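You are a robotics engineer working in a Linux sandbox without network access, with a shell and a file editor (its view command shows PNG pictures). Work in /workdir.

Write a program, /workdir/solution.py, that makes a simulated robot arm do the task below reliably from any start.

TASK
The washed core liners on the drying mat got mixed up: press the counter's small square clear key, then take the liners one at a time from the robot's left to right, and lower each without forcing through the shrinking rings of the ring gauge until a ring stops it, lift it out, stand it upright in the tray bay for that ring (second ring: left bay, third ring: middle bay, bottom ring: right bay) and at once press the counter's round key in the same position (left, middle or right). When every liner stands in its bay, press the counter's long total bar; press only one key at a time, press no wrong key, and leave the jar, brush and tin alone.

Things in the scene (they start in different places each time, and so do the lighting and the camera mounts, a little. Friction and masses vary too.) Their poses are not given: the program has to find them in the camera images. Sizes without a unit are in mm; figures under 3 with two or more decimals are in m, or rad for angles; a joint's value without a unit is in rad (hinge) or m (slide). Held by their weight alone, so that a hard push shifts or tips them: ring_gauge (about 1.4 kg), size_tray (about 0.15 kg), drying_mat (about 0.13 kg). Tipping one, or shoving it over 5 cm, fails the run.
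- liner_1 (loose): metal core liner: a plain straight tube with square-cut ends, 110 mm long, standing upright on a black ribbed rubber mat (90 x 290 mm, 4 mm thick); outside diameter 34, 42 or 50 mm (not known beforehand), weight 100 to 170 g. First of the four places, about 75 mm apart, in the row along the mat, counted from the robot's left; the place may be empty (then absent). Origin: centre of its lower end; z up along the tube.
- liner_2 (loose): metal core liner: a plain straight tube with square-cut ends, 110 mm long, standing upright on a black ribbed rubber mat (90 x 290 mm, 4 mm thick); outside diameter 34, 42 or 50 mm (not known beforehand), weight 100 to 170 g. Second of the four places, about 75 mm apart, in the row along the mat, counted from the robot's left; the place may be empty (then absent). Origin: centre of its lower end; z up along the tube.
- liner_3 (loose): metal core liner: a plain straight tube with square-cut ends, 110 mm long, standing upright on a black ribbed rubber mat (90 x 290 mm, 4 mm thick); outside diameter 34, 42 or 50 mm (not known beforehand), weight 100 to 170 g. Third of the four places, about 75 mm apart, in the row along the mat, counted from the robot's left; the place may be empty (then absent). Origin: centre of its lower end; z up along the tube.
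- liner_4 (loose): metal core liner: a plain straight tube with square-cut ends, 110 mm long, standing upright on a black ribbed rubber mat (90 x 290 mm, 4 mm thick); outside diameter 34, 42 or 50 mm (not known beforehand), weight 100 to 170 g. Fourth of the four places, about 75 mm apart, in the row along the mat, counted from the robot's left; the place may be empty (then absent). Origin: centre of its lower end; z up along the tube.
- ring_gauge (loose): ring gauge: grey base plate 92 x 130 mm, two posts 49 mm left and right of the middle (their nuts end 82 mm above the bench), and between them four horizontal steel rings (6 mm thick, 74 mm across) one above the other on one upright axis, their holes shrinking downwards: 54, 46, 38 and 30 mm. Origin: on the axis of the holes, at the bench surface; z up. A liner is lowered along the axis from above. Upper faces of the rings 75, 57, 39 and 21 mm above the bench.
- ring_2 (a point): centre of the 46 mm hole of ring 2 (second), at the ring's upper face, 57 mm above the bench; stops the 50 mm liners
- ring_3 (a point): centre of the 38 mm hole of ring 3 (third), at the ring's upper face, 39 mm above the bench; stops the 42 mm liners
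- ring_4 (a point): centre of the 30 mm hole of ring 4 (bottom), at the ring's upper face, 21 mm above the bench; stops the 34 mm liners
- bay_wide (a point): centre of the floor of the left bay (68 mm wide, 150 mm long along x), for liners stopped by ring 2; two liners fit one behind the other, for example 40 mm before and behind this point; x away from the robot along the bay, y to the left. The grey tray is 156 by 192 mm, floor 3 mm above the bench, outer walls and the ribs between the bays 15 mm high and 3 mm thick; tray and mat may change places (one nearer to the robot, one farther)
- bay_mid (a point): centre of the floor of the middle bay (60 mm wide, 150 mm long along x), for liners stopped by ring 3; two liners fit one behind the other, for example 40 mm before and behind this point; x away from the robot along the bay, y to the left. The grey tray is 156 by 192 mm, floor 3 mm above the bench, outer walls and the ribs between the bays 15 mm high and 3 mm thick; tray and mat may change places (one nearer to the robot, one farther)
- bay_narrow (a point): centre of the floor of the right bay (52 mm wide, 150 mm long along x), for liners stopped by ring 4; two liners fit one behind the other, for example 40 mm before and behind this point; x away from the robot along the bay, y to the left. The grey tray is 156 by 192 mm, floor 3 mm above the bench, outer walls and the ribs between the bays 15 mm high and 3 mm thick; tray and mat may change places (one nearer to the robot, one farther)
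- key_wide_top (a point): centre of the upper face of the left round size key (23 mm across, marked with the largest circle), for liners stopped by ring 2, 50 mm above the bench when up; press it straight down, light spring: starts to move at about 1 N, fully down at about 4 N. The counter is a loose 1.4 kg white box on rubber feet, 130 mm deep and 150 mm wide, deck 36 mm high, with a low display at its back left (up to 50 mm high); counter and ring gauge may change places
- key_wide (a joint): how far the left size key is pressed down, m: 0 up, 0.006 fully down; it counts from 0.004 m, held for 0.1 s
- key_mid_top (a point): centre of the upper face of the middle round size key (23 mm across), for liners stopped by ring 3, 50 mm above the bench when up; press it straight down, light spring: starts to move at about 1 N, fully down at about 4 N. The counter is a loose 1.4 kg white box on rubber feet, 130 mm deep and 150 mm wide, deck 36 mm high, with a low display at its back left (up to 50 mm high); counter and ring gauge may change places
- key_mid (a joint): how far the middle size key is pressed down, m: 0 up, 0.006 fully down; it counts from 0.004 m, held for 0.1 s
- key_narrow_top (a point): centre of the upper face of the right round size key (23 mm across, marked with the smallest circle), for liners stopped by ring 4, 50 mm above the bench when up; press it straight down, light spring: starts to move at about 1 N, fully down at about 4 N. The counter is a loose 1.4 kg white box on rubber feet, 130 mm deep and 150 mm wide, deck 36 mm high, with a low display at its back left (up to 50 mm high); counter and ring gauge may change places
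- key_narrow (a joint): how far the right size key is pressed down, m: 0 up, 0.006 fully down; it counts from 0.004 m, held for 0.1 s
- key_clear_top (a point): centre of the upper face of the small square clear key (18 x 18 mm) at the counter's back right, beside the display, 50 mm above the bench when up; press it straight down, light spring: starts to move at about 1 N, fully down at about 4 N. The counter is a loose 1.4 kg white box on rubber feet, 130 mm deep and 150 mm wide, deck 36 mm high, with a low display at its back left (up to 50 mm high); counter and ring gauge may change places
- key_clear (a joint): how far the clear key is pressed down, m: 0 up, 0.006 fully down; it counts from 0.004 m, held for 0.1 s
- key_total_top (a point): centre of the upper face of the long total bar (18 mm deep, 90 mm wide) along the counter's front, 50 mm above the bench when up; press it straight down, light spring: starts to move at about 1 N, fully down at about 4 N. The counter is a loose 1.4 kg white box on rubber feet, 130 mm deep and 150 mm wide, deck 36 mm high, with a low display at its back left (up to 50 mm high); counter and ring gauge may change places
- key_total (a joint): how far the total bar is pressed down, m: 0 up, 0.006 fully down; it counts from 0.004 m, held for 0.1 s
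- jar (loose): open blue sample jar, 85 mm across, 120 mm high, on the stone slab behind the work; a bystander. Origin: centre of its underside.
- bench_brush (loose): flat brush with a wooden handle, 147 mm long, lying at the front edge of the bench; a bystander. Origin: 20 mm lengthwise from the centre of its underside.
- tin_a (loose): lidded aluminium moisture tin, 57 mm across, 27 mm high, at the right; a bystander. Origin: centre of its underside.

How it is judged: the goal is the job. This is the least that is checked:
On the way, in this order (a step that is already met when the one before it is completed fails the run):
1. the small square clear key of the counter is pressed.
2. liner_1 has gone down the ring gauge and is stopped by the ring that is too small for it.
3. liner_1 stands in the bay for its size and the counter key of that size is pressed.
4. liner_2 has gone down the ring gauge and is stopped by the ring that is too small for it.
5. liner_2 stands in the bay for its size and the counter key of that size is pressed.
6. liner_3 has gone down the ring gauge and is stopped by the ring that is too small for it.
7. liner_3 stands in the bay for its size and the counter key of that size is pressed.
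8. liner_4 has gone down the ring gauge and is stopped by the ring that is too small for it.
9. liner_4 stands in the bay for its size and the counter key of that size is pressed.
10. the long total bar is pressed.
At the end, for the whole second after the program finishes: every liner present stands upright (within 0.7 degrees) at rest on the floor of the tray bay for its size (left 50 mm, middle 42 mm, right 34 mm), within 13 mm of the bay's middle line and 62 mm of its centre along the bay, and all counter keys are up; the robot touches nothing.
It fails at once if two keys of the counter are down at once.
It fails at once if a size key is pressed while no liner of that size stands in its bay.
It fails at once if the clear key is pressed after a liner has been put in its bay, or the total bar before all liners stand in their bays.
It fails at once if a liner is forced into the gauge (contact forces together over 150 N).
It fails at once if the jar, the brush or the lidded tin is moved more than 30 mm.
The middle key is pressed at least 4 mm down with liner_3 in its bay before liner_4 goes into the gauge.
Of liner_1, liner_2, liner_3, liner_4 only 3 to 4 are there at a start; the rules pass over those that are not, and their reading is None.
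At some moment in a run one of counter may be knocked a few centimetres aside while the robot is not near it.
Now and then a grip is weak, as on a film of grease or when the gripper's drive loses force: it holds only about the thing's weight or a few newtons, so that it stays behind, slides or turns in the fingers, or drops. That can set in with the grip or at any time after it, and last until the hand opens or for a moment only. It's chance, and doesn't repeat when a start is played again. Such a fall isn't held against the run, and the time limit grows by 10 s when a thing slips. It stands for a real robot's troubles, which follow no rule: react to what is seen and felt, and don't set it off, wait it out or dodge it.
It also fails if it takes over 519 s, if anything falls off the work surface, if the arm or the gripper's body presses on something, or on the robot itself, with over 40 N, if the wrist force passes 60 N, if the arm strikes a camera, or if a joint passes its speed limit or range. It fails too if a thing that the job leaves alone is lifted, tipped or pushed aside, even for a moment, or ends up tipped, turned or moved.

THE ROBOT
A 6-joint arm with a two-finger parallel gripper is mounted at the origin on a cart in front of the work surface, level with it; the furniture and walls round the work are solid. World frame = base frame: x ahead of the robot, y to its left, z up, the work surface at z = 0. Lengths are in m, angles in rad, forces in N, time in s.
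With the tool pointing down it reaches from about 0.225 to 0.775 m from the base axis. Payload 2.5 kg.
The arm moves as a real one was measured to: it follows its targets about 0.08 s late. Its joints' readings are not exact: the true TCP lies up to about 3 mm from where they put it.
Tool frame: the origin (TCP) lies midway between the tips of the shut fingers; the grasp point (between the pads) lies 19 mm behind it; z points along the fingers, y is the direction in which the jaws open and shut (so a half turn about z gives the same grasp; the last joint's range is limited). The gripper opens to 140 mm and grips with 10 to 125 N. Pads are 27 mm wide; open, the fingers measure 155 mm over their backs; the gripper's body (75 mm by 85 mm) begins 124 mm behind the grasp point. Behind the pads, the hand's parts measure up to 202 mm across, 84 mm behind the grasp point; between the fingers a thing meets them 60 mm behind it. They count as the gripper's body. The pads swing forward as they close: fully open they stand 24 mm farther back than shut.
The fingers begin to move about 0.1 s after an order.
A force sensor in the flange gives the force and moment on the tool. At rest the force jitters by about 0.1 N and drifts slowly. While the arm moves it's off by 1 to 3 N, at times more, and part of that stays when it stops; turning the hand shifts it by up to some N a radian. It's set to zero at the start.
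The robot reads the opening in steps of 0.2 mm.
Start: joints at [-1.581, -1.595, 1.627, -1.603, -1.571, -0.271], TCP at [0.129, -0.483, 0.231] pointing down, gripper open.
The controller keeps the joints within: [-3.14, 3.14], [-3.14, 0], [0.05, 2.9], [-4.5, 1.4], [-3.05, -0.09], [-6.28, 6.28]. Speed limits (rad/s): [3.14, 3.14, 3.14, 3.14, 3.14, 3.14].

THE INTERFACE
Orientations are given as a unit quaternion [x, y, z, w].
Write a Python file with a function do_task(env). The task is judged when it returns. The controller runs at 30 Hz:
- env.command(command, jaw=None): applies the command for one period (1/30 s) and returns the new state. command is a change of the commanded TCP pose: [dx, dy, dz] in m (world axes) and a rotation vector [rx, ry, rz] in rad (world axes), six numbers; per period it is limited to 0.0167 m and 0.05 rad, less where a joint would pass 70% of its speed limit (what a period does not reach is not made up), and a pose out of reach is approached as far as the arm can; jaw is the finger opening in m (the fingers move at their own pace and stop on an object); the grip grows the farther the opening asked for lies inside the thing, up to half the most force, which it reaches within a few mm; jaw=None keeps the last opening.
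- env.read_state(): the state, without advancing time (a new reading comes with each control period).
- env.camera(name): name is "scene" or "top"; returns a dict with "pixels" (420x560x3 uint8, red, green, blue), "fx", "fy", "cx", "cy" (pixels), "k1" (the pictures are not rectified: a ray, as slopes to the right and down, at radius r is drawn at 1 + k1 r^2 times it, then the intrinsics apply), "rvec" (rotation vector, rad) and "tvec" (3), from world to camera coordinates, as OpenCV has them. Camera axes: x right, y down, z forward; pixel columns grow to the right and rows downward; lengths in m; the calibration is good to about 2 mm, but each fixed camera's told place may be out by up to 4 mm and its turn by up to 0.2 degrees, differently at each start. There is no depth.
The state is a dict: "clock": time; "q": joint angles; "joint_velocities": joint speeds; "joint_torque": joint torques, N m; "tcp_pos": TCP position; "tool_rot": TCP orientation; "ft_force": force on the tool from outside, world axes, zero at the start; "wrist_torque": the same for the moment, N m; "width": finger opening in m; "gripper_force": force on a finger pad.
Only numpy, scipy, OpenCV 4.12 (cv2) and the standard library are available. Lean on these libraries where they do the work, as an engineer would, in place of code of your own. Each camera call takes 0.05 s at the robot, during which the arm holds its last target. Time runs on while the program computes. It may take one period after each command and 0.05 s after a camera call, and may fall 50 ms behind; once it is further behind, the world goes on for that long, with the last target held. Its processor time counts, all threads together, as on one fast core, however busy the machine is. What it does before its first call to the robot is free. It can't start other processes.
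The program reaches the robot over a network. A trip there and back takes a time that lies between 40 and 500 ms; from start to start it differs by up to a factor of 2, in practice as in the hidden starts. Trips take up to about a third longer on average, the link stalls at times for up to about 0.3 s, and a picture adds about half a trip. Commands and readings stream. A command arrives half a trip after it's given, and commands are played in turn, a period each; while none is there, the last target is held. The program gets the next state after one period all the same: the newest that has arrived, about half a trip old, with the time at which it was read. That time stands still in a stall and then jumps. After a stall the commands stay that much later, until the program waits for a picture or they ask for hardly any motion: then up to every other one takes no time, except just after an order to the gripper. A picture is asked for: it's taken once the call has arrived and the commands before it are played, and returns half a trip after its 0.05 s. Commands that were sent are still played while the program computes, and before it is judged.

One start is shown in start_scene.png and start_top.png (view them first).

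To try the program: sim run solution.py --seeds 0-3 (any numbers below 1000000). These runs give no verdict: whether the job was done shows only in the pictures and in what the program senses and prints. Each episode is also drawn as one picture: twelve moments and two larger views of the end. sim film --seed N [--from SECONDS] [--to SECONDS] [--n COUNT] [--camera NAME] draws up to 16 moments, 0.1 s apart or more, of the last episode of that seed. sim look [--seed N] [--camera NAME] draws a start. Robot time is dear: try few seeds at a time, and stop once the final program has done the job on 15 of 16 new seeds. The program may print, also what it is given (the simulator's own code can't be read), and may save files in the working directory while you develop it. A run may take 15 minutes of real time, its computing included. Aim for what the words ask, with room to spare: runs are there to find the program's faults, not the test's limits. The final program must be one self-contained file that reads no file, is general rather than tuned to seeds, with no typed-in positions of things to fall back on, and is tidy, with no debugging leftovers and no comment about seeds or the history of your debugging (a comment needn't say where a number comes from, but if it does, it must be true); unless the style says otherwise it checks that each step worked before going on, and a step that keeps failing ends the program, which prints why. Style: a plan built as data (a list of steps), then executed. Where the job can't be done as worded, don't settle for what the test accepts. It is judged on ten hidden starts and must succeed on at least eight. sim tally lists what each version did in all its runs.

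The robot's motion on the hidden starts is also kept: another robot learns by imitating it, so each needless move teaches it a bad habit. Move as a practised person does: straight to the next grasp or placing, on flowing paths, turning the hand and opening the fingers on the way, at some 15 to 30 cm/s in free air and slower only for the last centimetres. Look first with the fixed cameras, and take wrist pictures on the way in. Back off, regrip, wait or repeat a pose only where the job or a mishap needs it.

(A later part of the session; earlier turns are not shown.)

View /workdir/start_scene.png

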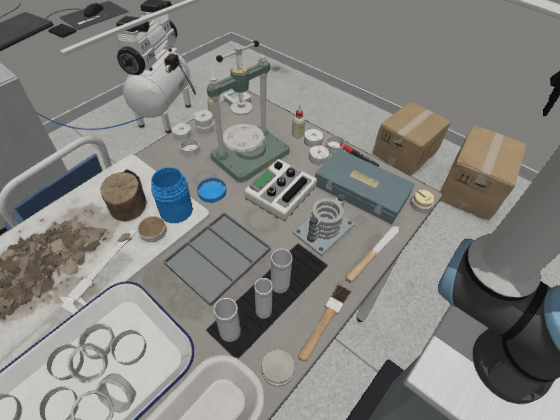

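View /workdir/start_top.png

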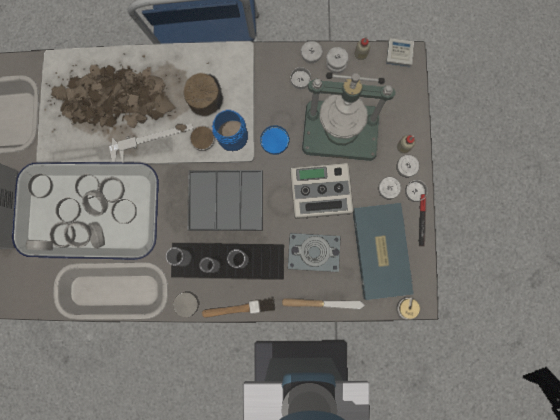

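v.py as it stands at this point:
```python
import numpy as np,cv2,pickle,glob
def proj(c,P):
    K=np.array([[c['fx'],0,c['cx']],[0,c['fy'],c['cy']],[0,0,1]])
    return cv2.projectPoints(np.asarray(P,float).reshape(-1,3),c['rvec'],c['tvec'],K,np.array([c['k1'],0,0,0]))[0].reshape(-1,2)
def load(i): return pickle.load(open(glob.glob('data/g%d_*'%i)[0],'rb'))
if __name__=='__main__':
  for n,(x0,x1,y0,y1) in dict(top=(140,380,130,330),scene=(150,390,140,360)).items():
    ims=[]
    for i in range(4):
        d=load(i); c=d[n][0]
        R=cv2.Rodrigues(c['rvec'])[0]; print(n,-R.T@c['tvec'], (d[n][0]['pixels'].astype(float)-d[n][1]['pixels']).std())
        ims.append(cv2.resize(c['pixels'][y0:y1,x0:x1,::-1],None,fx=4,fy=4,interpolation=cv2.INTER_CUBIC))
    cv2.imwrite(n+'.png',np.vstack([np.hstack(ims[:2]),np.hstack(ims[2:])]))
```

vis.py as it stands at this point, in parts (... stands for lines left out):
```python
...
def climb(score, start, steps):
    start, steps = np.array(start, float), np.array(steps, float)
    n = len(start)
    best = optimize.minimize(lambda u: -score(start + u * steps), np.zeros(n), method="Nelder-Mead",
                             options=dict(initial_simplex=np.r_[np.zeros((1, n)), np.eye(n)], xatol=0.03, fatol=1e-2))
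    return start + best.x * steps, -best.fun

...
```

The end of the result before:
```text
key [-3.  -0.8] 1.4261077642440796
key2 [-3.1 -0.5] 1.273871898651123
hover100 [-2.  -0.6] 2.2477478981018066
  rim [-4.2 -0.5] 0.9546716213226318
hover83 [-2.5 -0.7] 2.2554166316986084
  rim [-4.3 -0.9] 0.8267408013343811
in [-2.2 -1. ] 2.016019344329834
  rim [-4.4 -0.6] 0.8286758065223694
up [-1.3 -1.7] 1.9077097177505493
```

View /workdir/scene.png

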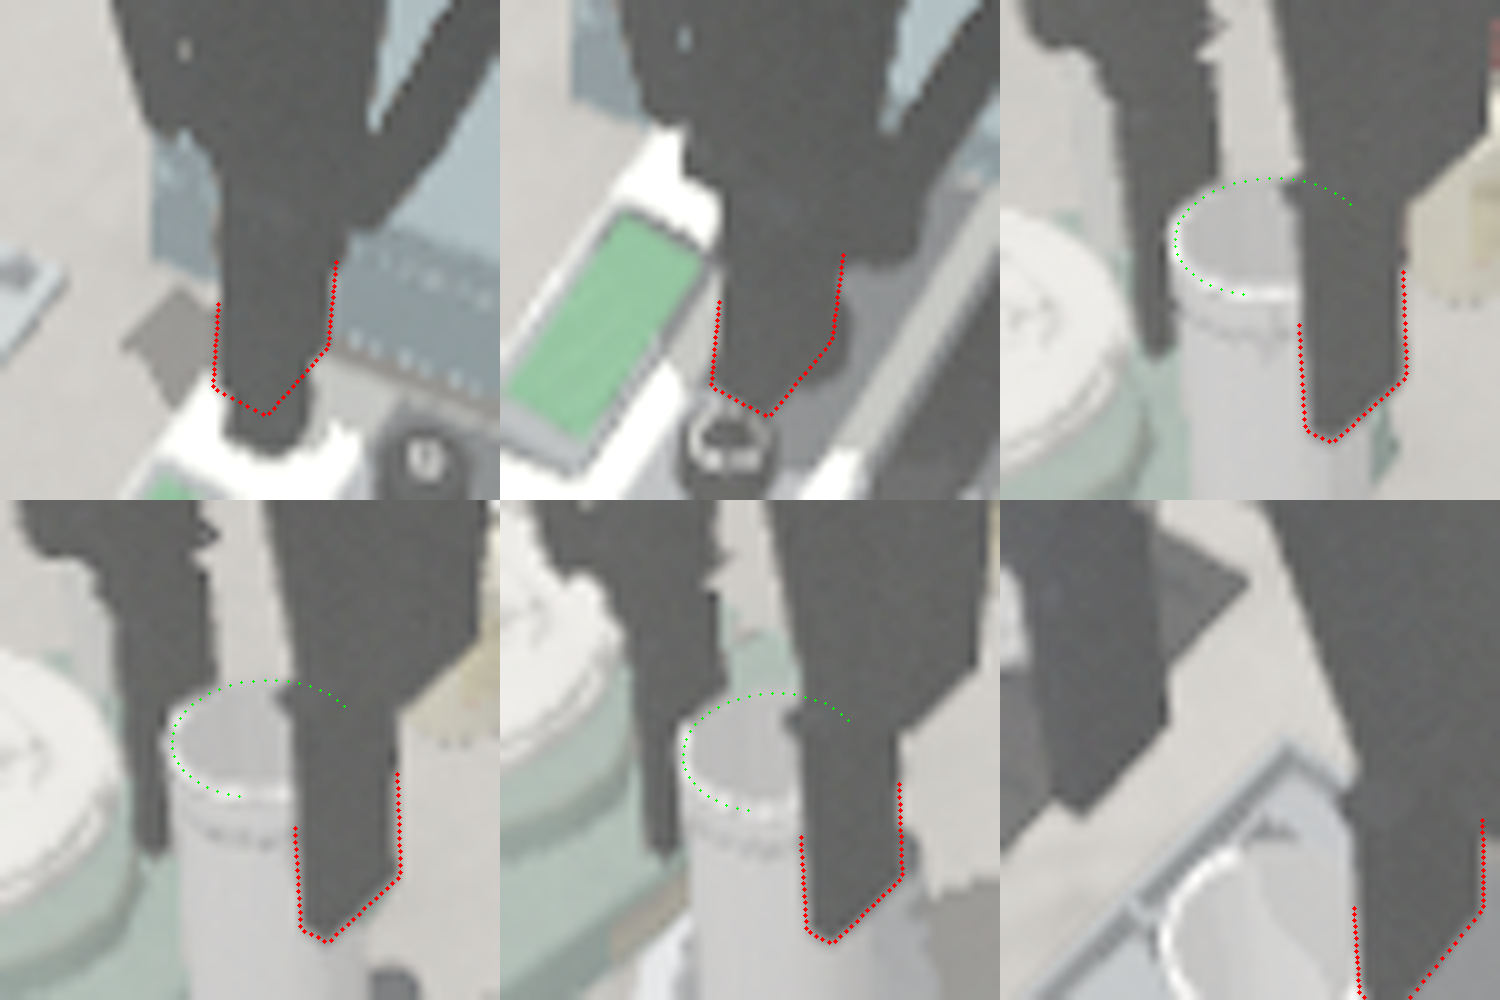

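```bash
cd /workdir; mkdir -p src rec; cat > src/a_head.py <<'E'
"""Gauge the core liners, sort them into the tray and tally them on the counter.

The two fixed cameras are aligned with each other on the things they both see, and the
hand is aligned with them by its own fingertips. The job is a list of steps, made from
what is left to do; after a mishap the bench is looked over and the list is made anew.
Lengths are in m, except in the edge models, which are drawn in mm.
"""
import itertools
from collections import Counter, deque, namedtuple
from dataclasses import dataclass

import cv2
import numpy as np
from scipy import ndimage, optimize
from scipy.spatial.transform import Rotation

cv2.setNumThreads(1)

MM = 1e-3
UP = np.array([0.0, 0.0, 1.0])
PERIOD = 1 / 30

# The things. Places on the tray and the counter are given in their own frames.
Size = namedtuple("Size", "diameter ring_top bay_y key")
SIZES = (Size(50 * MM, 57 * MM, 59 * MM, "wide"),
         Size(42 * MM, 39 * MM, -8 * MM, "mid"),
         Size(34 * MM, 21 * MM, -67 * MM, "narrow"))
KEYS = {"clear": (41.7 * MM, -44 * MM), "total": (-42 * MM, 0.0),
        "wide": (0.0, 42 * MM), "mid": (0.0, 0.0), "narrow": (0.0, -42 * MM)}
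KEY_UP, KEY_DOWN = 50 * MM, 44 * MM
LINER_LENGTH = 110 * MM
MAT_TOP, TRAY_FLOOR, TRAY_TOP = 4 * MM, 3 * MM, 15 * MM
GAUGE_TOP, RING_PITCH = 75 * MM, 18 * MM
BAY_SLOT = 43 * MM                      # two liners in a bay stand this far from its centre
WORK_AREA = (0.28, 0.76, -0.35, 0.45)   # x and y range in which things are searched for

# The way of working.
TRAVEL_SPEED, NEAR_SPEED, ENTRY_SPEED = 0.28, 0.13, 0.07
ACCELERATION, TURN_SPEED = 0.8, 1.0
CLEARANCE = 20 * MM
GRIP_DEPTH = 34 * MM                    # fingertips below the liner's upper end
SQUEEZE = 1.5 * MM                      # about 20 N: a jammed liner slides before the wrist is overloaded
LEAD = 1.6 * MM                         # near a contact, how far the command may be ahead of the reading
TOUCH_FORCE, BUMP_FORCE = 5.0, 20.0
MAX_FAILURES = 4


class Mishap(Exception):
    """A step did not work; it can be tried again after a fresh look."""


class GiveUp(Exception):
    """The job cannot go on."""


# ---------------------------------------------------------------- geometry

def turned(points, yaw):
    """Points (x, y) or (x, y, z) turned about the vertical."""
    c, s = np.cos(yaw), np.sin(yaw)
    out = np.array(points, float)
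    out[..., :2] = out[..., :2] @ np.array([[c, s], [-s, c]])
    return out


def placed(points, pose):
    """Points of a thing whose pose is (x, y, yaw), in the world."""
    out = turned(points, pose[2])
    out[..., :2] += pose[:2]
    return out


def local(points, pose):
    """World points in the frame of a thing."""
    out = np.array(points, float)
    out[..., :2] -= pose[:2]
    return turned(out, -pose[2])


def unit(v):
    return v / np.linalg.norm(v, axis=-1, keepdims=True)


def around(centre, reach):
    return centre[0] - reach, centre[0] + reach, centre[1] - reach, centre[1] + reach


def box_corners(low, high):
    return np.array(list(itertools.product(*zip(low, high))))


def tube_corners(centre, axis, diameter, count=24):
    """Points on the two end circles of a liner."""
    side = unit(np.cross(axis, UP if abs(axis[2]) < 0.9 else (1.0, 0, 0)))
    angles = np.linspace(0, 2 * np.pi, count, endpoint=False)
    ring = (np.outer(np.cos(angles), side) + np.outer(np.sin(angles), np.cross(axis, side))) * diameter / 2
    return centre + np.r_[ring - axis * LINER_LENGTH / 2, ring + axis * LINER_LENGTH / 2]


def pad_retreat(width):
    """How far the fingertips stand behind the TCP at an opening (they swing on 100 mm links)."""
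    return 0.1 * (0.9988 - np.sqrt(1 - (width / 0.2 - 0.049) ** 2))


def hand_down(yaw):
    """The hand pointing down, its jaws moving along the direction yaw."""
    return Rotation.from_euler("xz", (np.pi, yaw - np.pi / 2))


E
cat > src/b_vision.py <<'E'
# ---------------------------------------------------------------- pictures
# An edge model is an array (2, n, 3): n pairs of points, the first of each on the bright
# side of an edge and the second on its dark side.

class View:
    """A picture with its camera's pose; error is a correction of that pose (shift, turn)."""

    def __init__(self, shot, error=np.zeros(6)):
        self.rgb = shot["pixels"].astype(np.float32)
        self.grey = self.rgb.mean(axis=2)
        self.focal = np.array([shot["fx"], shot["fy"]])
        self.centre = np.array([shot["cx"], shot["cy"]])
        self.k1 = shot["k1"]
        told = Rotation.from_rotvec(np.ravel(shot["rvec"])).inv()
        self.eye = error[:3] - told.apply(np.ravel(shot["tvec"]))
        self.axes = (Rotation.from_rotvec(error[3:]) * told).as_matrix()

    def project(self, points):
        p = (points - self.eye) @ self.axes
        ray = p[..., :2] / p[..., 2:]
        pixels = ray * (1 + self.k1 * (ray ** 2).sum(-1, keepdims=True)) * self.focal + self.centre
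        return pixels.astype(np.float32)

    def sample(self, points, image=None):
        return cv2.remap(self.grey if image is None else image, self.project(points), None,
                         cv2.INTER_CUBIC, borderMode=cv2.BORDER_REPLICATE)

    def flatten(self, points, z):
        """Where the lines of sight through the points meet the level z."""
        rays = points - self.eye
        return self.eye + rays * (z - self.eye[2]) / rays[..., 2:]

    def outline(self, corners):
        """Edge model of the silhouette of a dark convex body."""
        hull = corners[cv2.convexHull(self.project(corners), returnPoints=False).ravel()]
        parts = []
        for a, b in zip(hull, np.roll(hull, -1, axis=0)):
            out = unit(np.cross(b - a, a - self.eye)) * 1.7 * MM
            out *= np.sign(out @ (a - corners.mean(axis=0)))
            count = int(np.linalg.norm(b - a) / (3 * MM)) + 1
            along = a + np.outer((np.arange(count) + 0.5) / count, b - a)
            parts.append(np.stack([along + out, along - out]))
        return join(parts)

    def beside(self, model, corners):
        """The part of an edge model that does not overlap a convex body in the picture."""
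        hull = cv2.convexHull(self.project(corners))
        free = [cv2.pointPolygonTest(hull, p.tolist(), True) < -1.0 for p in self.project(model.mean(axis=0))]
        return model[:, free]


def join(parts):
    return np.concatenate(list(parts), axis=1)


def circle(centre, z, bright, dark, degrees):
    """Edge model between two radii."""
    angles = np.radians(degrees)
    out = np.c_[np.cos(angles), np.sin(angles), np.zeros(len(angles))]
    return (np.r_[centre, z] + np.stack([bright * out, dark * out])) * MM


def line(a, b, z, bright, dark):
    """Edge model between two offsets to the left of the line from a to b."""
    along = np.linspace(np.r_[a, z], np.r_[b, z], int(np.hypot(*np.subtract(b, a)) / 3) + 2)
    left = unit(np.cross(UP, along[-1] - along[0]))
    return np.stack([along + bright * left, along + dark * left]) * MM


def rectangle(centre, size, z, out):
    """Edge model of a rectangle: dark if out is positive, bright if it is negative."""
    corners = centre + np.array([[1, 1], [1, -1], [-1, -1], [-1, 1]]) * size / 2
    return join(line(corners[i - 1], corners[i], z, out, -out) for i in range(4))


def rim_model(diameter, z):
    """The bright upper rim of a standing liner."""
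    r = diameter / MM / 2 - 0.9
    return join(circle((0, 0), z / MM, r, r + side, np.arange(0, 360, 7.5)) for side in (-3, 3))


MAT = rectangle((0, 0), (90, 290), 3, 3)
GAUGE = join([circle((0, 0), 75, 35.3, 38.7, np.r_[-65:66:5, 115:246:5]),
              circle((0, 0), 75, 28.7, 25.3, np.arange(0, 360, 6))]
             + [circle((0, y), 82, 10, 6, np.arange(0, 360, 30)) for y in (-49, 49)])
TRAY_WALLS = ([((-72, y), (72, y)) for y in (94.5, 23.5, -39.5, -94.5)]
              + [((x, -90), (x, 90)) for x in (-76.5, 76.5)])
TRAY = join(line(a, b, 9, side, 0) for a, b in TRAY_WALLS for side in (-5, 5))
KEY_TOPS = join([circle((0, y), 50, 13.3, 9.7, np.arange(0, 360, 18)) for y in (-42, 0, 42)]
                + [rectangle((-42, 0), (18, 90), 50, 2), rectangle((41.7, -44), (18, 18), 50, 2)])
DECK = join([rectangle((0, 0), (34, 136), 36, 2), rectangle((-42, 0), (29, 118), 36, 2),
             rectangle((42, 22), (30, 78), 44, 2)])
COUNTER = join([KEY_TOPS, DECK])


def counter_model(view, pose):
    """The counter as one camera sees it: on its side the keys' outline runs along their feet."""
    keys = KEY_TOPS.copy()
    facing = ((keys[0] - keys[1]) * (local(view.eye, pose) - keys[0])).sum(-1) > 0
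    keys[:, facing, 2] = 37 * MM
    return join([keys, DECK])


def softened(difference):
    """Grey-level steps on a scale on which a few strong edges do not outvote many weak ones."""
    d = difference / 12
    return d / np.sqrt(1 + np.abs(d))


def contrast(view, model):
    """How well an edge model fits: about 0 where it does not, 1 to 2.5 where it does."""
    bright, dark = view.sample(model)
    return float(softened(bright - dark).mean())


def colour_step(view, model):
    """Like contrast, for edges of which the brighter side is not known."""
    a, b = view.sample(model, view.rgb)
    return float(softened(np.sqrt(((a - b) ** 2).mean(-1))).mean())


def level_grid(area, z, step):
    x, y = np.meshgrid(np.arange(area[0], area[1], step), np.arange(area[2], area[3], step), indexing="ij")
    return np.stack([x, y, np.full_like(x, z)], axis=-1)


def search(view, model, area, yaws=(0.0,), count=1):
    """The best rough poses of a model in an area, by correlation in a rectified picture."""
    step, z = 2 * MM, np.median(model[..., 2])
    half = int(np.linalg.norm(model[..., :2], axis=-1).max() / step) + 8
    grid = level_grid(area + np.array([-1, 1, -1, 1]) * half * step, z, step)
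    image = view.sample(grid)
    detail = np.tanh((image - cv2.GaussianBlur(image, (0, 0), 2.5)) / 8)
    middle = grid.mean(axis=(0, 1))
    bins = (np.arange(-half, half + 2) - 0.5) * step
    maps = []
    for yaw in yaws:
        points = view.flatten(placed(model, (*middle[:2], yaw)), z) - middle
        bright, dark = (np.histogram2d(p[:, 0], p[:, 1], (bins, bins))[0] for p in points)
        kernel = cv2.GaussianBlur(bright - dark, (0, 0), 0.6).astype(np.float32)
        maps.append(cv2.matchTemplate(detail, kernel, cv2.TM_CCORR))
    best, best_yaw = np.max(maps, axis=0), np.argmax(maps, axis=0)
    peaks = np.argwhere(best == ndimage.maximum_filter(best, 9))
    peaks = peaks[np.argsort(-best[tuple(peaks.T)])[:count]]
    return [np.r_[grid[i + half, j + half, :2], yaws[best_yaw[i, j]]] for i, j in peaks]


def climb(score, start, steps):
    """The nearest maximum of a score, and its height."""
    n = len(start)
    best = optimize.minimize(lambda u: -score(start + u * steps), np.zeros(n), method="Nelder-Mead",
                             options={"initial_simplex": np.r_[np.zeros((1, n)), np.eye(n)],
                                      "xatol": 0.05, "fatol": 0.01})
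    return start + best.x * steps, -best.fun


def best_of(fits):
    return max(fits, key=lambda fit: fit[1])


def refine(views, model, pose):
    return climb(lambda p: np.mean([contrast(view, placed(model, p)) for view in views]),
                 pose, np.array([MM, MM, 0.02]))


def locate(view, model, area, yaws=(0.0,), count=2):
    return best_of(refine([view], model, pose) for pose in search(view, model, area, yaws, count))


def yaw_range(middle, degrees):
    return middle + np.radians(np.arange(-degrees, degrees + 1, 4))


def follow(view, model, pose, reach, tolerance, turn=8):
    """The pose of a thing in a later picture: the old one, unless it has clearly moved."""
    near, near_score = refine([view], model, pose)
    far, far_score = locate(view, model, around(pose, reach), yaw_range(pose[2], turn), 3)
    new, score = (far, far_score) if far_score > near_score + 0.15 else (near, near_score)
    moved = np.linalg.norm(new[:2] - pose[:2]) > tolerance or abs(new[2] - pose[2]) > 0.15
    return (new if moved and score > 0.7 else pose), score


def camera_errors(views, sightings):
    """The least corrections of two cameras' poses with which they agree about a set of points."""
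    spread = np.r_[[2 * MM] * 3, [np.radians(0.1)] * 3]

    def seen(view, points, error):
        rays = Rotation.from_rotvec(error[3:]).apply(points - view.eye)
        eye = view.eye + error[:3]
        return (eye + rays * (points[:, 2:] - eye[2]) / rays[:, 2:])[:, :2]

    def residuals(u):
        a, b = (seen(view, sightings[:, i], u[6 * i:6 * i + 6] * spread) for i, view in enumerate(views))
        return np.r_[(a - b).ravel() / (0.5 * MM), u]

    return optimize.least_squares(residuals, np.zeros(12), loss="soft_l1").x.reshape(2, 6) * spread


def finger_corners(tcp, rot, width, length):
    """The two fingertips as boxes."""
    tip = -pad_retreat(width)
    return [tcp + rot.apply(box_corners((-13.5 * MM, side * width / 2, tip),
                                        (13.5 * MM, side * (width / 2 + 7.5 * MM), tip - length)))
            for side in (-1, 1)]


def find_fingertips(view, tcp, rot, width, reach, held=None):
    """How far, in x and y, the black fingertips are seen from where they are thought to be."""
    far, near = sorted(finger_corners(tcp, rot, width, 60 * MM), key=lambda c: -np.linalg.norm(c.mean(0) - view.eye))
    if held is None:
        model = view.outline(np.r_[far, near])
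    else:
        model = join([view.outline(near), view.beside(view.outline(far), held)])
    model = model[:, model[0, :, 2] < tcp[2] + 28 * MM]

    def score(shift):
        return contrast(view, model + np.r_[shift, 0])

    starts = level_grid(around((0, 0), reach), 0, 2 * MM)[..., :2].reshape(-1, 2)
    return climb(score, max(starts, key=score), np.full(2, MM))


def find_held_liner(view, tcp, rot, width, foot, diameter):
    """How far the liner in the hand is seen from where it is thought to be: along the pads, and up."""
    near = min(finger_corners(tcp, rot, width, 0.12), key=lambda c: np.linalg.norm(c.mean(0) - view.eye))
    across = rot.apply((1.0, 0, 0))
    return 0.0, 0.0, 1.0


E
cat > src/c_bench.py <<'E'
# ---------------------------------------------------------------- the bench

@dataclass(eq=False)
class Liner:
    centre: np.ndarray
    diameter: float
    axis: np.ndarray
    size: Size = None       # as the gauge told
    shelved: bool = False
    counted: bool = False

    @property
    def foot(self):
        return self.centre - UP * LINER_LENGTH / 2

    @property
    def top(self):
        return self.centre[2] + LINER_LENGTH / 2

    @property
    def upright(self):
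        return self.axis[2] > 0.9

    def stand_at(self, foot):
        self.centre, self.axis = foot + UP * LINER_LENGTH / 2, UP


Block = namedtuple("Block", "pose half rounding top")    # an obstacle: an upright box with rounded corners


class Bench:
    """What is known of the things, and the looks that keep it up to date."""

    def __init__(self, env):
        self.env = env
        shots = [env.camera(name) for name in ("top", "scene")]
        top, scene = (View(shot) for shot in shots)
        found = {}
        for name, model in (("mat", MAT), ("gauge", GAUGE), ("tray", TRAY), ("counter", COUNTER)):
            found[name], score = locate(top, model, WORK_AREA, yaw_range(0, 20))
            if score < 0.5:
                raise GiveUp(f"the {name} is not in sight")
        rims = self.rims_on_mat(top, found["mat"])
        if not rims:
            raise GiveUp("there are no liners on the mat")

        marks = [(rim_model(d, MAT_TOP + LINER_LENGTH), pose) for d, pose in rims] + [(GAUGE, found["gauge"])]
        sightings = [[np.r_[p[:2], model[0, 0, 2]]
                      for p in (pose, locate(scene, model, around(pose, 18 * MM), pose[2:])[0])]
                     for model, pose in marks]
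        self.errors = dict(zip(("top", "scene"), camera_errors((top, scene), np.array(sightings))))
        self.first = views = [View(shot, error) for shot, error in zip(shots, self.errors.values())]

        def again(model, pose, both=False):
            pose = locate(views[0], model, around(pose, 14 * MM), pose[2:])[0]
            return refine(views, model, pose)[0] if both else pose

        self.mat, self.tray = again(MAT, found["mat"]), again(TRAY, found["tray"])
        self.gauge = again(GAUGE, found["gauge"], both=True)
        self.counter = again(counter_model(views[0], found["counter"]), found["counter"])
        self.liners = [Liner(np.r_[again(*mark, both=True)[:2], MAT_TOP + LINER_LENGTH / 2], diameter, UP)
                       for (diameter, _), mark in zip(rims, marks)]
        self.liners.sort(key=lambda liner: -liner.centre[1])

    @staticmethod
    def rims_on_mat(view, mat):
        area = (mat[0] - 0.07, mat[0] + 0.07, mat[1] - 0.15, mat[1] + 0.15)
        fits = []
        for size in SIZES:
            model = rim_model(size.diameter, MAT_TOP + LINER_LENGTH)
            fits += [(*refine([view], model, pose), size.diameter) for pose in search(view, model, area, count=5)]
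        rims = []
        for pose, score, diameter in sorted(fits, key=lambda fit: -fit[1]):
            if score > 0.85 and all(np.linalg.norm(pose[:2] - other[:2]) > 35 * MM for _, other in rims):
                rims.append((diameter, pose))
        return rims

    def picture(self, name):
        return View(self.env.camera(name), self.errors[name])

    def follow_counter(self, view):
        self.counter, score = follow(view, counter_model(view, self.counter), self.counter, 0.08, 2 * MM, 28)
        print("DBG counter %.2f" % score, self.counter * [1e3, 1e3, 57.3])
        if score < 0.7:
            raise Mishap("the counter is not to be seen")

    def follow_liner(self, view, liner):
        """Whether a liner is seen standing at or near its place, which is then updated."""
        pose, score = follow(view, rim_model(liner.diameter, liner.top), np.r_[liner.centre[:2], 0], 15 * MM, 2 * MM, 0)
        print("DBG liner %.2f" % score, (pose[:2] - liner.centre[:2]) * 1e3)
        liner.centre = np.r_[pose[:2], liner.centre[2]]
        return score > 0.7

    def in_bay(self, liner):
        if liner.size is None or not liner.upright or liner.foot[2] > TRAY_TOP / 2:
            return False
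        x, y, _ = local(liner.centre, self.tray)
        return abs(x) < 58 * MM and abs(y - liner.size.bay_y) < 9 * MM

    def key(self, name, z):
        return placed(np.r_[KEYS[name], z], self.counter)

    def obstacles(self, but=None):
        blocks = [Block(self.counter, (65 * MM, 75 * MM), 0, KEY_UP),
                  Block(self.gauge, (37 * MM, 58 * MM), 25 * MM, 82 * MM),
                  Block(self.tray, (78 * MM, 96 * MM), 0, TRAY_TOP)]
        for liner in self.liners:
            r = liner.diameter / 2
            if liner is but:
                continue
            if liner.upright:
                blocks.append(Block(np.r_[liner.centre[:2], 0], (r, r), r, liner.top))
            else:
                pose = np.r_[liner.centre[:2], np.arctan2(liner.axis[1], liner.axis[0])]
                blocks.append(Block(pose, (LINER_LENGTH / 2, r), 0, liner.centre[2] + r))
        return blocks


E
cat > src/d_arm.py <<'E'
# ---------------------------------------------------------------- paths

def hand_spheres(width):
    """The hand and wrist as spheres (x, y, z, radius) in the tool frame."""
    w = width / MM / 2
    finger = [(x, w + 4, z, 5) for x in (-9, 0, 9) for z in (-5, -22)]
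    finger += [(0, w + 9, -50, 16), (0, w * 0.8 + 28, -75, 18), (0, w * 0.55 + 42, -103, 22)]
    spheres = [(x, side * y, z, r) for x, y, z, r in finger for side in (-1, 1)]
    return np.array(spheres + [(0, 0, -165, 46), (0, 0, -215, 46), (0, 0, -280, 60), (0, 0, -350, 65)]) * MM


def gaps(positions, rot, spheres, blocks):
    """For each block, its least distance from the spheres over all TCP positions."""
    centres = np.reshape(positions, (-1, 1, 3)) + rot.apply(spheres[:, :3])
    out = []
    for block in blocks:
        p = local(centres, block.pose)
        q = np.abs(p[..., :2]) - block.half + block.rounding
        aside = np.maximum(np.linalg.norm(np.maximum(q, 0), axis=-1) - block.rounding, 0)
        out.append((np.hypot(aside, np.maximum(p[..., 2] - block.top, 0)) - spheres[:, 3]).min())
    return np.array(out)


def arch(a, b, height, rounding):
    """Up from a, across at a height and down to b, with rounded corners."""
    over_a, over_b = np.r_[a[:2], height], np.r_[b[:2], height]
    inward = (over_b - over_a) * rounding
    t = np.linspace(0, 1, 25)[:, None]

    def corner(p, q, r):
        return (1 - t) ** 2 * p + 2 * t * (1 - t) * q + t ** 2 * r

    return np.r_[corner(a, over_a, over_a + inward), np.linspace(over_a + inward, over_b - inward, 25),
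                 corner(over_b - inward, over_b, b)]


def clear_arch(a, b, rot, spheres, blocks, lowest):
    """The shortest arch that keeps clear of the blocks, or as clear of them as its ends are."""
    needed = np.minimum(gaps([a, b], rot, spheres, blocks) - MM, CLEARANCE)
    paths = [arch(a, b, lowest + extra, rounding)
             for extra in np.arange(0, 0.16, 0.015) for rounding in (0.5, 0.3, 0.15)]
    paths.sort(key=lambda path: np.linalg.norm(np.diff(path, axis=0), axis=1).sum())
    for path in paths:
        if (gaps(path, rot, spheres, blocks) >= needed).all():
            return path
    return paths[-1]


def timed(legs):
    """One position per period along legs (points, top speed), from rest to rest."""
    points = np.concatenate([leg for leg, _ in legs])
    caps = np.concatenate([np.full(len(leg), speed) for leg, speed in legs])
    distance = np.r_[0, np.cumsum(np.linalg.norm(np.diff(points, axis=0), axis=1))]
    if distance[-1] < 0.05 * MM:
        return points[-1:]
    s, ds = np.linspace(0, distance[-1], int(distance[-1] / MM) + 5, retstep=True)
    path = np.stack([np.interp(s, distance, p) for p in points.T], axis=1)
    bend = np.linalg.norm(ndimage.gaussian_filter1d(np.gradient(path, ds, axis=0), 4, axis=0, order=1), axis=1) / ds
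    v2 = np.minimum(np.interp(s, distance, caps) ** 2, 1.5 * ACCELERATION / (bend + 1e-6))
    v2[[0, -1]] = 0
    ramp = 2 * ACCELERATION * s
    v2 = np.minimum(np.minimum.accumulate(v2 - ramp) + ramp, np.minimum.accumulate((v2 + ramp)[::-1])[::-1] - ramp)
    v = np.sqrt(np.maximum(v2, 0))
    time = np.r_[0, np.cumsum(2 * ds / (v[1:] + v[:-1]))]
    ticks = np.arange(-PERIOD, time[-1] + 3 * PERIOD, PERIOD)
    return ndimage.uniform_filter1d(np.stack([np.interp(ticks, time, p) for p in path.T], axis=1),
                                    5, axis=0, mode="nearest")


# ---------------------------------------------------------------- the arm

class Arm:
    """Streams poses to the robot. Positions are as the cameras see them: readings plus offset."""

    def __init__(self, env):
        self.env = env
        self.state = env.read_state()
        self.offset = np.zeros(3)
        self.pos = np.array(self.state["tcp_pos"])
        self.rot = Rotation.from_quat(self.state["tool_rot"])
        self.jaw = self.state["width"]
        self.gripped = None         # diameter of the liner in the fingers
        self.lifts = deque([0.0], maxlen=15)

    @property
    def tcp(self):
        return self.state["tcp_pos"] + self.offset

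    def recalibrate(self, shift):
        self.offset = self.offset + shift
        self.pos = self.pos + shift

    def step(self, pos=None, rot=None):
        pos = self.pos if pos is None else pos
        rot = self.rot if rot is None else rot
        self.state = self.env.command(np.r_[pos - self.pos, (rot * self.rot.inv()).as_rotvec()], self.jaw)
        self.pos, self.rot = pos, rot
        self.lifts.append(self.state["ft_force"][2])
        if self.gripped and self.state["gripper_force"] < 0.3 and self.state["width"] < self.gripped - MM:
            self.gripped = None
            raise Mishap("the liner has left the fingers")

    def hold(self, seconds):
        for _ in range(round(seconds / PERIOD)):
            self.step()

    def wait_for(self, condition, seconds):
        for _ in range(round(seconds / PERIOD)):
            if condition():
                return True
            self.step()
        return False

    def run(self, legs, rot=None, jaw=None, free_above=-np.inf):
        """Follow legs. The hand turns and the fingers move on the way, once higher than free_above."""
        path = timed([(self.pos[None], legs[0][1])] + legs)
        free = np.flatnonzero(path[:, 2] >= free_above)
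        first, last = (free[0], free[-1]) if len(free) else (len(path) - 1,) * 2
        start = self.rot
        turn = np.zeros(3) if rot is None else (rot * start.inv()).as_rotvec()
        ticks = int(np.linalg.norm(turn) * np.pi / 2 / TURN_SPEED / PERIOD)
        if ticks > last - first:
            stretch = np.linspace(first, last, ticks + 1)
            slowed = np.stack([np.interp(stretch, np.arange(len(path)), p) for p in path.T], axis=1)
            path, last = np.r_[path[:first], slowed, path[last + 1:]], first + ticks
        pushed = np.linalg.norm(self.state["ft_force"]) > TOUCH_FORCE
        for i, pos in enumerate(path):
            if jaw is not None and i >= first:
                self.jaw = jaw
            share = (1 - np.cos(np.pi * np.clip((i - first) / max(last - first, 1), 0, 1))) / 2
            self.step(pos, Rotation.from_rotvec(turn * share) * start)
            force = np.linalg.norm(self.state["ft_force"])
            pushed = pushed and force > TOUCH_FORCE
            if force > BUMP_FORCE and not pushed:
                self.pos_back_off()
                raise Mishap("the hand bumped into something")

    def pos_back_off(self):
        """Take the commanded position back to where the hand was stopped, and a little farther."""
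        goal = self.tcp + unit(self.state["ft_force"]) * 3 * MM
        for pos in np.linspace(self.pos, goal, int(np.linalg.norm(goal - self.pos) / (8 * MM)) + 2)[1:]:
            self.step(pos)

    def move(self, goal, speed):
        self.run([(np.array([goal]), speed)])

    def feel_down(self, highest, lowest, force=TOUCH_FORCE):
        """Creep down to a contact expected between two heights; its height, or None.

        Readings are up to half a second old and the arm is stiff, so the force is kept
        small by never commanding more than LEAD past a height known to be free.
        """
        zero = np.median(self.lifts)
        for _ in range(round(15 / PERIOD)):
            z = self.tcp[2]
            if self.state["ft_force"][2] - zero > force:
                self.step(np.r_[self.pos[:2], z + 0.2 * MM])
                return z
            if z < lowest:
                return None
            room = self.pos[2] - (min(z, highest) - LEAD)
            self.step(self.pos - UP * np.clip(room / 5, 0, ENTRY_SPEED * PERIOD))
        raise Mishap("the hand does not get down")


E
cat > src/e_job.py <<'E'
# ---------------------------------------------------------------- the steps

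class Job:
    """The steps of the job. Each checks its outcome and raises Mishap if it is wrong."""

    def __init__(self, env):
        self.bench = Bench(env)
        self.arm = Arm(env)
        self.rot = hand_down(self.bench.mat[2])
        self.cleared = False
        self.held = None            # the liner in the hand
        self.hang = None            # from the TCP to its foot
        self.exit_height = None     # the hand has to rise straight to this height before it goes on
        self.view = None            # the picture taken over the counter

    def travel(self, goal, entry=0.0, jaw=None, rot=None):
        """One flowing move over whatever is in the way, straight down for the last bit (entry)."""
        arm = self.arm
        rot = self.rot if rot is None else rot
        a = np.r_[arm.pos[:2], max(arm.pos[2], self.exit_height or 0)]
        b = goal + UP * entry
        spheres = hand_spheres(arm.jaw if jaw is None else jaw)
        if self.held:
            tube = tube_corners(self.hang + UP * LINER_LENGTH / 2, UP, self.held.diameter, 12)
            spheres = np.r_[spheres, np.c_[rot.inv().apply(tube), np.zeros(len(tube))]]
        lowest = max(a[2] + (15 * MM if self.exit_height else 0), b[2] + 15 * MM)
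        path = clear_arch(a, b, rot, spheres, self.bench.obstacles(but=self.held), lowest)
        self.exit_height = None
        arm.run([(a[None], NEAR_SPEED), (path, TRAVEL_SPEED), (np.array([b, goal]), NEAR_SPEED)],
                rot, jaw, free_above=a[2] - MM)

    def look(self):
        self.arm.hold(0.1)
        return self.bench.picture("scene")

    def reach_counter(self, key):
        """Stop just over a key and see that the counter and the liners are where they should be."""
        bench = self.bench
        self.travel(bench.key(key, KEY_UP + 30 * MM), jaw=0.0)
        self.view = self.look()
        bench.follow_counter(self.view)
        for liner in bench.liners:
            seen = bench.follow_liner(self.view, liner)
            if liner.shelved and not (seen or bench.follow_liner(bench.picture("top"), liner)):
                raise Mishap("a liner does not stand where it was put")
            if liner.shelved and not bench.in_bay(liner):
                raise Mishap("a liner is not in its bay")

    def press(self, key, doubt=1 * MM):
        """Press a key down to its stop; returns by how much the stop was higher than expected."""
        arm = self.arm
        over, into = self.bench.key(key, KEY_UP + 10 * MM), self.bench.key(key, KEY_DOWN + doubt)
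        if np.linalg.norm(over[:2] - arm.pos[:2]) > 12 * MM:
            rise = np.r_[arm.pos[:2], max(arm.pos[2], over[2])]
            arm.run([(arch(rise, over, max(rise[2], over[2] + 12 * MM), 0.5), NEAR_SPEED),
                     (np.array([over, into]), ENTRY_SPEED)])
        else:
            arm.run([(over[None], NEAR_SPEED), (np.array([over, into]), ENTRY_SPEED)])
        stop = arm.feel_down(into[2], KEY_DOWN - doubt - 2 * MM, force=7.0)
        print("DBG key", key, stop)
        self.exit_height = KEY_UP + 12 * MM
        if stop is None or stop > KEY_DOWN + doubt + 2 * MM:
            raise Mishap(f"the {key} key was missed")
        return stop - KEY_DOWN

    def clear(self):
        """Press the clear key. Its stop and the picture before it tell where the hand really is."""
        arm = self.arm
        pictured = arm.pos.copy()
        lift = -self.press("clear", doubt=2.5 * MM)
        self.cleared = True
        shift, score = find_fingertips(self.view, pictured + UP * lift, arm.rot, 0.0, 9 * MM)
        print("DBG calib", shift * 1e3, lift * 1e3, score)
        arm.recalibrate(np.r_[shift if score > 0.9 else (0, 0), lift])

    def count(self, liner):
        self.press(liner.size.key)
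        liner.counted = True

    def close_on(self, liner):
        """Grip a liner and check that the fingers meet it where they should."""
        arm = self.arm
        arm.jaw = liner.diameter - SQUEEZE
        arm.hold(0.3)
        firm = arm.wait_for(lambda: arm.state["gripper_force"] > 8, 1.5)
        print("DBG grip", arm.state["gripper_force"], arm.state["width"])
        if not firm or abs(arm.state["width"] - liner.diameter) > 3 * MM:
            raise Mishap("the grip is not firm")
        arm.gripped, self.held, liner.shelved = liner.diameter, liner, False

    def pick(self, liner):
        arm = self.arm
        self.exit_height_after = liner.top + 10 * MM
        self.travel(np.r_[liner.centre[:2], liner.top - GRIP_DEPTH], GRIP_DEPTH + 8 * MM, liner.diameter + 22 * MM)
        self.close_on(liner)
        self.hang = liner.foot - arm.pos
        self.exit_height = arm.pos[2] + 25 * MM

    def measure(self, liner):
        """Lower the liner into the gauge until a ring stops it."""
        arm, bench = self.arm, self.bench
        self.travel(np.r_[bench.gauge[:2], GAUGE_TOP + 22 * MM] - self.hang)
        view = self.look()
        width = arm.state["width"]
        tube = tube_corners(arm.pos + self.hang + UP * LINER_LENGTH / 2, UP, liner.diameter + 3 * MM)
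        shift, score = find_fingertips(view, arm.pos, arm.rot, width, 5 * MM, tube)
        print("DBG tips", shift * 1e3, score)
        if score > 0.9:
            arm.recalibrate(np.r_[shift, 0])
        self.dbg("hover", view=view, pos=arm.pos.copy(), rot=arm.rot, width=width, hang=self.hang.copy(), D=liner.diameter, gauge=bench.gauge.copy(), first=bench.first)

        size = min(SIZES, key=lambda s: abs(s.diameter - liner.diameter))
        tight = size.ring_top + RING_PITCH - self.hang[2]
        stop = size.ring_top - self.hang[2]
        aim = bench.gauge[:2] - self.hang[:2]
        nudges = [(0, 0)] + [turned((r, 0), a) for r in (2 * MM, 4 * MM) for a in np.radians([90, 270, 0, 180, 45, 225, 135, 315])]
        for nudge in nudges:
            xy = aim + nudge
            arm.run([(np.r_[xy, max(arm.pos[2] - 10 * MM, tight + 3 * MM)][None], ENTRY_SPEED), (np.r_[xy, tight + MM][None], ENTRY_SPEED)])
            z = arm.feel_down(tight + MM, tight - 1.5 * MM)
            print("DBG tight", nudge, z and (z - tight) * 1e3)
            if z is None:
                break
            arm.move(arm.pos + UP * 3 * MM, ENTRY_SPEED)
            arm.wait_for(lambda: arm.tcp[2] > z + MM, 1.5)
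        else:
            raise Mishap("the liner does not go through the ring")
        arm.move(np.r_[xy, stop + MM], ENTRY_SPEED)
        z = arm.feel_down(stop + MM, stop - 3 * MM)
        print("DBG stop", z and (z - stop) * 1e3)
        self.exit_height = GAUGE_TOP + 12 * MM - self.hang[2]
        if z is None or abs(z - stop) > 4 * MM:
            raise Mishap("no ring stopped the liner")
        liner.size = size
        self.hang[2] = size.ring_top - z
        self.dbg("probe", job=self)

    def slot(self, liner):
        """The place in the liner's bay where the fingers have most room."""
        bench = self.bench
        alike = sum(other.diameter == liner.diameter for other in bench.liners)
        feet = [placed(np.array([x, liner.size.bay_y, TRAY_FLOOR]), bench.tray)
                for x in ((0.0,) if alike == 1 else (-BAY_SLOT, BAY_SLOT))]
        others = [other.centre[:2] for other in bench.liners if other is not liner]
        return max(feet, key=lambda foot: min((np.linalg.norm(foot[:2] - p) for p in others), default=0))

    def set_down(self, foot, doubt=1 * MM):
        """Stand the held liner at a place, by touch, and let go."""
        arm, liner = self.arm, self.held
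        goal = foot - self.hang
        self.travel(goal + UP * doubt, entry=TRAY_TOP + 15 * MM)
        z = arm.feel_down(goal[2] + doubt, goal[2] - doubt - 2 * MM)
        print("DBG floor", z and (z - goal[2]) * 1e3)
        if z is None:
            raise Mishap("the liner did not touch down")
        liner.stand_at(foot)
        self.let_go(liner.diameter + 14 * MM)
        self.exit_height = liner.top + 10 * MM

    def let_go(self, jaw):
        self.arm.gripped, self.held, self.arm.jaw = None, None, jaw
        self.arm.hold(0.3)

    def shelve(self, liner):
        self.set_down(self.slot(liner))
        liner.shelved = True

    def withdraw(self):
        self.arm.move(np.r_[self.arm.pos[:2], KEY_UP + 70 * MM], TRAVEL_SPEED)
        if not self.arm.wait_for(lambda: self.arm.tcp[2] > KEY_UP + 20 * MM, 2.0):
            raise GiveUp("the hand does not come off the counter")

    def dbg(self, tag, **k):
        pass


Step = namedtuple("Step", "action arguments")


def make_plan(job):
    """The steps that are left, given the state of the bench."""
    plan = [] if job.cleared else [Step(job.reach_counter, ("clear",)), Step(job.clear, ())]
    for liner in job.bench.liners:
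        key = min(SIZES, key=lambda s: abs(s.diameter - liner.diameter)).key
        if not liner.shelved:
            plan.append(Step(job.pick, (liner,)))
            if liner.size is None:
                plan.append(Step(job.measure, (liner,)))
            plan.append(Step(job.shelve, (liner,)))
        if not liner.counted:
            plan += [Step(job.reach_counter, (key,)), Step(job.count, (liner,))]
    return plan + [Step(job.press, ("total",)), Step(job.withdraw, ())]


def do_task(env):
    try:
        job = Job(env)
        for step in make_plan(job):
            step.action(*step.arguments)
        print("done")
    except Mishap as why:
        print("MISHAP", step.action.__name__, why, job.arm.state["clock"])
E
cat > src/z_dev.py <<'E'

import pickle, os, sys
np.set_printoptions(precision=2, suppress=True, linewidth=200)
_do = do_task
REC = dict(log=[], pics=[], dbg=[])
class _Env:
    def __init__(s, env): s.e = env
    def read_state(s): return s.e.read_state()
    def command(s, c, jaw=None):
        jaw = HOOK(s, jaw)
        st = s.e.command(c, jaw); REC['log'].append((np.array(c), jaw, st)); return st
    def camera(s, n):
        c = s.e.camera(n); REC['pics'].append((n, c, len(REC['log']))); return c
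HOOK = lambda s, jaw: jaw
def _probe(job):
    arm = job.arm; arm.move(arm.pos + UP * 5 * MM, .03); arm.hold(.8); c = arm.pos.copy(); out = []
    for d in ((1,0,0),(-1,0,0),(0,1,0),(0,-1,0)):
        d = np.array(d, float); T = []
        for _ in range(8): arm.step(); T.append(arm.state['wrist_torque'])
        t0 = np.mean(T, 0)
        while np.linalg.norm((arm.state['wrist_torque'] - t0)[:2]) < .25 and (arm.pos - c) @ d < .006: arm.step(arm.pos + d * .0015 / 30)
        out.append((arm.tcp - c) @ d * 1e3); arm.move(c, .03); arm.hold(.5)
    print('PROBE', np.array(out), 'liner is off by', (out[1]-out[0])/2, (out[3]-out[2])/2)
    REC['dbg'].append(('truth', np.array([out[1]-out[0], out[3]-out[2]])/2e3, c))
def _dbg(self, tag, **k):
    if tag == 'probe':
        if PROBE: _probe(self)
    else: REC['dbg'].append((tag, {a: (b.__dict__ if isinstance(b, View) else [v.__dict__ for v in b] if a == 'first' else b) for a, b in k.items()}))
Job.dbg = _dbg
PROBE = False
def do_task(env):
    try: _do(_Env(env))
    finally:
        n = 'rec/r%03d.pkl' % len(os.listdir('rec')); pickle.dump(REC, open(n, 'wb')); print(n)
E
cat src/[a-e]_*.py > lib.py; cat > t3.py <<'E'
from lib import *
from v import load
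import time
np.set_printoptions(precision=1,suppress=True,linewidth=200)
class E:
    def __init__(s,d): s.d=d
    def camera(s,n): return s.d[n][0]
for i in range(16):
    t=time.process_time(); b=Bench(E(load(i)))
    print(i,'%.2f'%(time.process_time()-t),b.gauge*[1e3,1e3,57],b.tray*[1e3,1e3,57],b.counter*[1e3,1e3,57],[round(l.diameter*1e3) for l in b.liners])
    b.follow_counter(b.first[1])
E
python3 t3.py; (cat lib.py src/z_dev.py; echo "PROBE=True") > dev.py; sim run dev.py --seeds 1-2
```

```text
0 1.33 [637.7 -35.9   5.8] [467.5 193.6  -3.2] [467.9 -26.1   6. ] [42, 34, 42, 50]
DBG counter 2.03 [467.9 -26.1   6. ]
1 1.16 [623.7 -46.3  -0.1] [606.4 197.1   0.5] [479.9 -26.4  -3.6] [34, 42, 50]
DBG counter 1.85 [479.9 -26.4  -3.6]
2 1.32 [480.3 -29.1  -1.2] [461.2 195.4  -1.7] [633.6 -39.2   7.7] [42, 34, 42, 50]
DBG counter 2.00 [633.6 -39.2   7.7]
3 1.21 [482.1 -31.1  -3.7] [609.1 200.3   2.4] [620.2 -33.5  -6.4] [42, 34, 42, 50]
DBG counter 1.86 [620.2 -33.5  -6.4]
4 0.97 [640.9 -37.9  -0.6] [605.7 197.8  -1. ] [486.7 -21.   -1.9] [42, 34, 42]
DBG counter 2.18 [486.7 -21.   -1.9]
5 1.17 [479.7 -19.1  -0. ] [471.5 200.   -2.4] [627.3 -31.2   7.7] [42, 34, 42]
DBG counter 1.97 [627.3 -31.2   7.7]
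6 1.14 [472.4 -29.   -0.4] [457.3 202.3  -1.9] [638.1 -48.3  -5.4] [42, 42, 50]
DBG counter 1.78 [638.1 -48.3  -5.5]
7 1.08 [629.1 -46.8  -3.6] [609.4 205.6  -1.3] [476.3 -29.1   8.4] [42, 34, 42, 50]
DBG counter 2.10 [476.3 -29.1   8.5]
8 1.02 [481.5 -21.    2.3] [474.4 198.   -1.3] [638.8 -31.9  -6.3] [42, 42, 50]
DBG counter 1.51 [638.8 -31.9  -6.3]
9 0.91 [631.2 -49.3  -4.9] [463.1 206.4   1.6] [473.2 -23.8  -4.3] [42, 42, 50]
DBG counter 1.89 [473.2 -23.8  -4.4]
10 1.06 [483.6 -18.9  -7.1] [617.5 206.7   1.4] [628.8 -41.6  -3.3] [34, 42, 50]
DBG counter 1.85 [628.8 -41.6  -3.4]
11 1.01 [469.  -37.4   2.9] [448.8 196.9  -2.7] [628.  -45.9   2.9] [42, 42, 50]
DBG counter 1.80 [628.  -45.9   2.9]
12 1.10 [476.4 -30.    6.1] [608.1 207.   -1.4] [633.8 -30.7   1.7] [42, 34, 42, 50]
DBG counter 1.91 [633.8 -30.7   1.7]
13 1.28 [639.2 -47.8  -7.2] [605.5 206.8  -1.4] [475.5 -22.8  -0.1] [42, 34, 42, 50]
DBG counter 1.99 [475.5 -22.8  -0.1]
14 1.50 [631.7 -32.9   3.3] [616.2 203.2   2.1] [481.7 -28.8  -4.6] [42, 34, 42, 50]
DBG counter 1.88 [481.7 -28.8  -4.7]
15 1.47 [483.4 -38.9   0.3] [467.  204.8  -2.7] [637.3 -35.2  -2.1] [34, 42, 50]
DBG counter 1.66 [637.3 -35.2  -2.2]
seed 1: ran (135.79 s, 0.67 s of it while the program computed)
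  peaks (forces smoothed over 0.04 s; joint_speed as a share of its limit): {'wrist_N': 20.97, 'joint_speed': 0.28}
  printed:
    DBG counter 1.66 [620.18 -33.45  -6.4 ]
    DBG liner 1.86 [0. 0.]
    DBG liner 1.84 [0. 0.]
    DBG liner 1.56 [0. 0.]
    DBG liner 1.61 [0. 0.]
    DBG key clear 0.04531515327639091
    DBG calib [1.2  2.27] -1.3151532763909097 2.4057719707489014
    DBG grip 15.533271431922913 0.041180999999999995
    DBG tips [ 0.78 -1.74] 2.538524866104126
    DBG tight (0, 0) None
    DBG stop -0.28908118412777906
    PROBE [1.31 0.49 0.25 0.3 ] liner is off by -0.41008066089673334 0.023061442686671596
    DBG floor 0.7768761391123286
    DBG counter 1.59 [620.18 -33.45  -6.4 ]
    DBG liner 0.99 [-0.79  2.24]
    DBG liner 1.85 [0. 0.]
    DBG liner 1.61 [0. 0.]
    DBG liner 1.10 [0. 0.]
    DBG key mid 0.04385343798268841
    DBG grip 16.702186167240143 0.033072
    DBG tips [-0.02  0.04] 2.5868358612060547
    DBG tight (0, 0) None
    DBG stop -0.23064080233733963
    PROBE [2.9  1.31 1.74 2.61] liner is off by -0.7964267244648104 0.43465351010899855
    DBG floor 0.6014186268970267
    DBG counter 1.67 [605.17 -41.61  -5.38]
    DBG liner 0.99 [0. 0.]
    DBG liner 1.25 [0. 0.]
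    DBG liner 1.57 [0. 0.]
    DBG liner 1.58 [0. 0.]
    DBG key narrow 0.043738081960605475
    DBG grip 15.658939182758331 0.041180999999999995
    DBG tips [-0.    0.24] 2.537933111190796
    DBG tight (0, 0) None
    DBG stop -0.07397158858574171
    PROBE [2.17 1.86 2.21 2.66] liner is off by -0.15774595318224227 0.2274239463091967
    DBG floor 0.41769463666553597
    DBG counter 1.55 [605.17 -41.61  -5.38]
    DBG liner 0.99 [0. 0.]
    DBG liner 1.25 [0. 0.]
    DBG liner 1.52 [0. 0.]
    DBG liner 1.26 [0. 0.]
    DBG key mid 0.04378986701639114
    DBG grip 17.005107700824738 0.049130999999999994
    DBG tips [-0.16  0.27] 2.580803632736206
    DBG tight (0, 0) None
    DBG stop 0.027623948178012725
    PROBE [2.03 2.   2.3  2.59] liner is off by -0.014471875284166602 0.14060832930180323
    DBG floor 0.719167494136988
    DBG counter 1.81 [605.17 -41.61  -5.38]
    DBG liner 1.00 [0. 0.]
    DBG liner 1.25 [0. 0.]
    DBG liner 1.52 [0. 0.]
    DBG liner 1.46 [0. 0.]
    DBG key wide 0.04378134105159231
    DBG key total 0.04360646927850583
    done
    rec/r000.pkl
seed 2: ran (135.39 s, 0.9 s of it while the program computed)
  peaks (forces smoothed over 0.04 s; joint_speed as a share of its limit): {'wrist_N': 18.79, 'joint_speed': 0.28}
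  printed:
    DBG counter 2.02 [633.59 -39.15   7.7 ]
    DBG liner 1.29 [0. 0.]
    DBG liner 1.34 [0. 0.]
    DBG liner 1.19 [0. 0.]
    DBG liner 1.09 [0. 0.]
    DBG key clear 0.0454195968242226
    DBG calib [4.23 1.87] -1.419596824222602 2.027970552444458
    DBG grip 19.853403833694756 0.041180999999999995
    DBG tips [-1.51 -2.01] 2.5940184593200684
    DBG tight (0, 0) None
    DBG stop -1.0648278818061323
    PROBE [1.65 2.27 1.77 3.63] liner is off by 0.30633946287178526 0.9269978448865954
    DBG floor -0.2637846142295591
    DBG counter 1.71 [633.59 -39.15   7.7 ]
    DBG liner 1.76 [0. 0.]
    DBG liner 1.33 [0. 0.]
    DBG liner 1.20 [0. 0.]
    DBG liner 1.09 [0. 0.]
    DBG key mid 0.0437692358040691
    DBG grip 12.61031985282898 0.033389999999999996
    DBG tips [ 0.24 -0.5 ] 2.609755039215088
    DBG tight (0, 0) None
    DBG stop -0.8730658907508543
    PROBE [3.38 0.89 2.15 1.6 ] liner is off by -1.2470132378706589 -0.2770074003627371
    DBG floor -0.13557788735361898
    DBG counter 1.74 [659.1  -47.7   -0.68]
    DBG liner 1.77 [0. 0.]
    DBG liner 1.32 [0. 0.]
    DBG liner 1.20 [0. 0.]
    DBG liner 0.96 [0. 0.]
    DBG key narrow 0.04392581812940964
    DBG grip 15.914417803287506 0.041180999999999995
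    DBG tips [-0.1  0.2] 2.615295171737671
    DBG tight (0, 0) None
    DBG stop -0.7267775098859092
    PROBE [2.82 0.97 3.24 1.04] liner is off by -0.924063605337061 -1.102691329455995
    DBG floor 0.058895912937798056
    DBG counter 1.66 [659.1  -47.7   -0.68]
    DBG liner 1.81 [0. 0.]
    DBG liner 1.33 [0. 0.]
    DBG liner 1.57 [0. 0.]
    DBG liner 0.96 [0. 0.]
    DBG key mid 0.04387088458036688
    DBG grip 16.19209796190262 0.049289999999999994
    DBG tips [ 0.17 -0.07] 2.6530890464782715
    DBG tight (0, 0) None
    DBG stop -0.49028351944549464
    PROBE [3.1  1.1  2.49 1.7 ] liner is off by -1.0009655559156116 -0.3964344034569166
    DBG floor 0.019821920309429086
    DBG counter 1.71 [659.1  -47.7   -0.68]
    DBG liner 1.82 [0. 0.]
    DBG liner 1.33 [0. 0.]
    DBG liner 1.57 [0. 0.]
    DBG liner 1.87 [0. 0.]
    DBG key wide 0.04389085946158265
    DBG key total 0.04370212137484771
    done
    rec/r001.pkl
seed 1 drawn, picture: /workdir/pics/film_19_1.png
seed 2 drawn, picture: /workdir/pics/film_19_2.png
2 run
```

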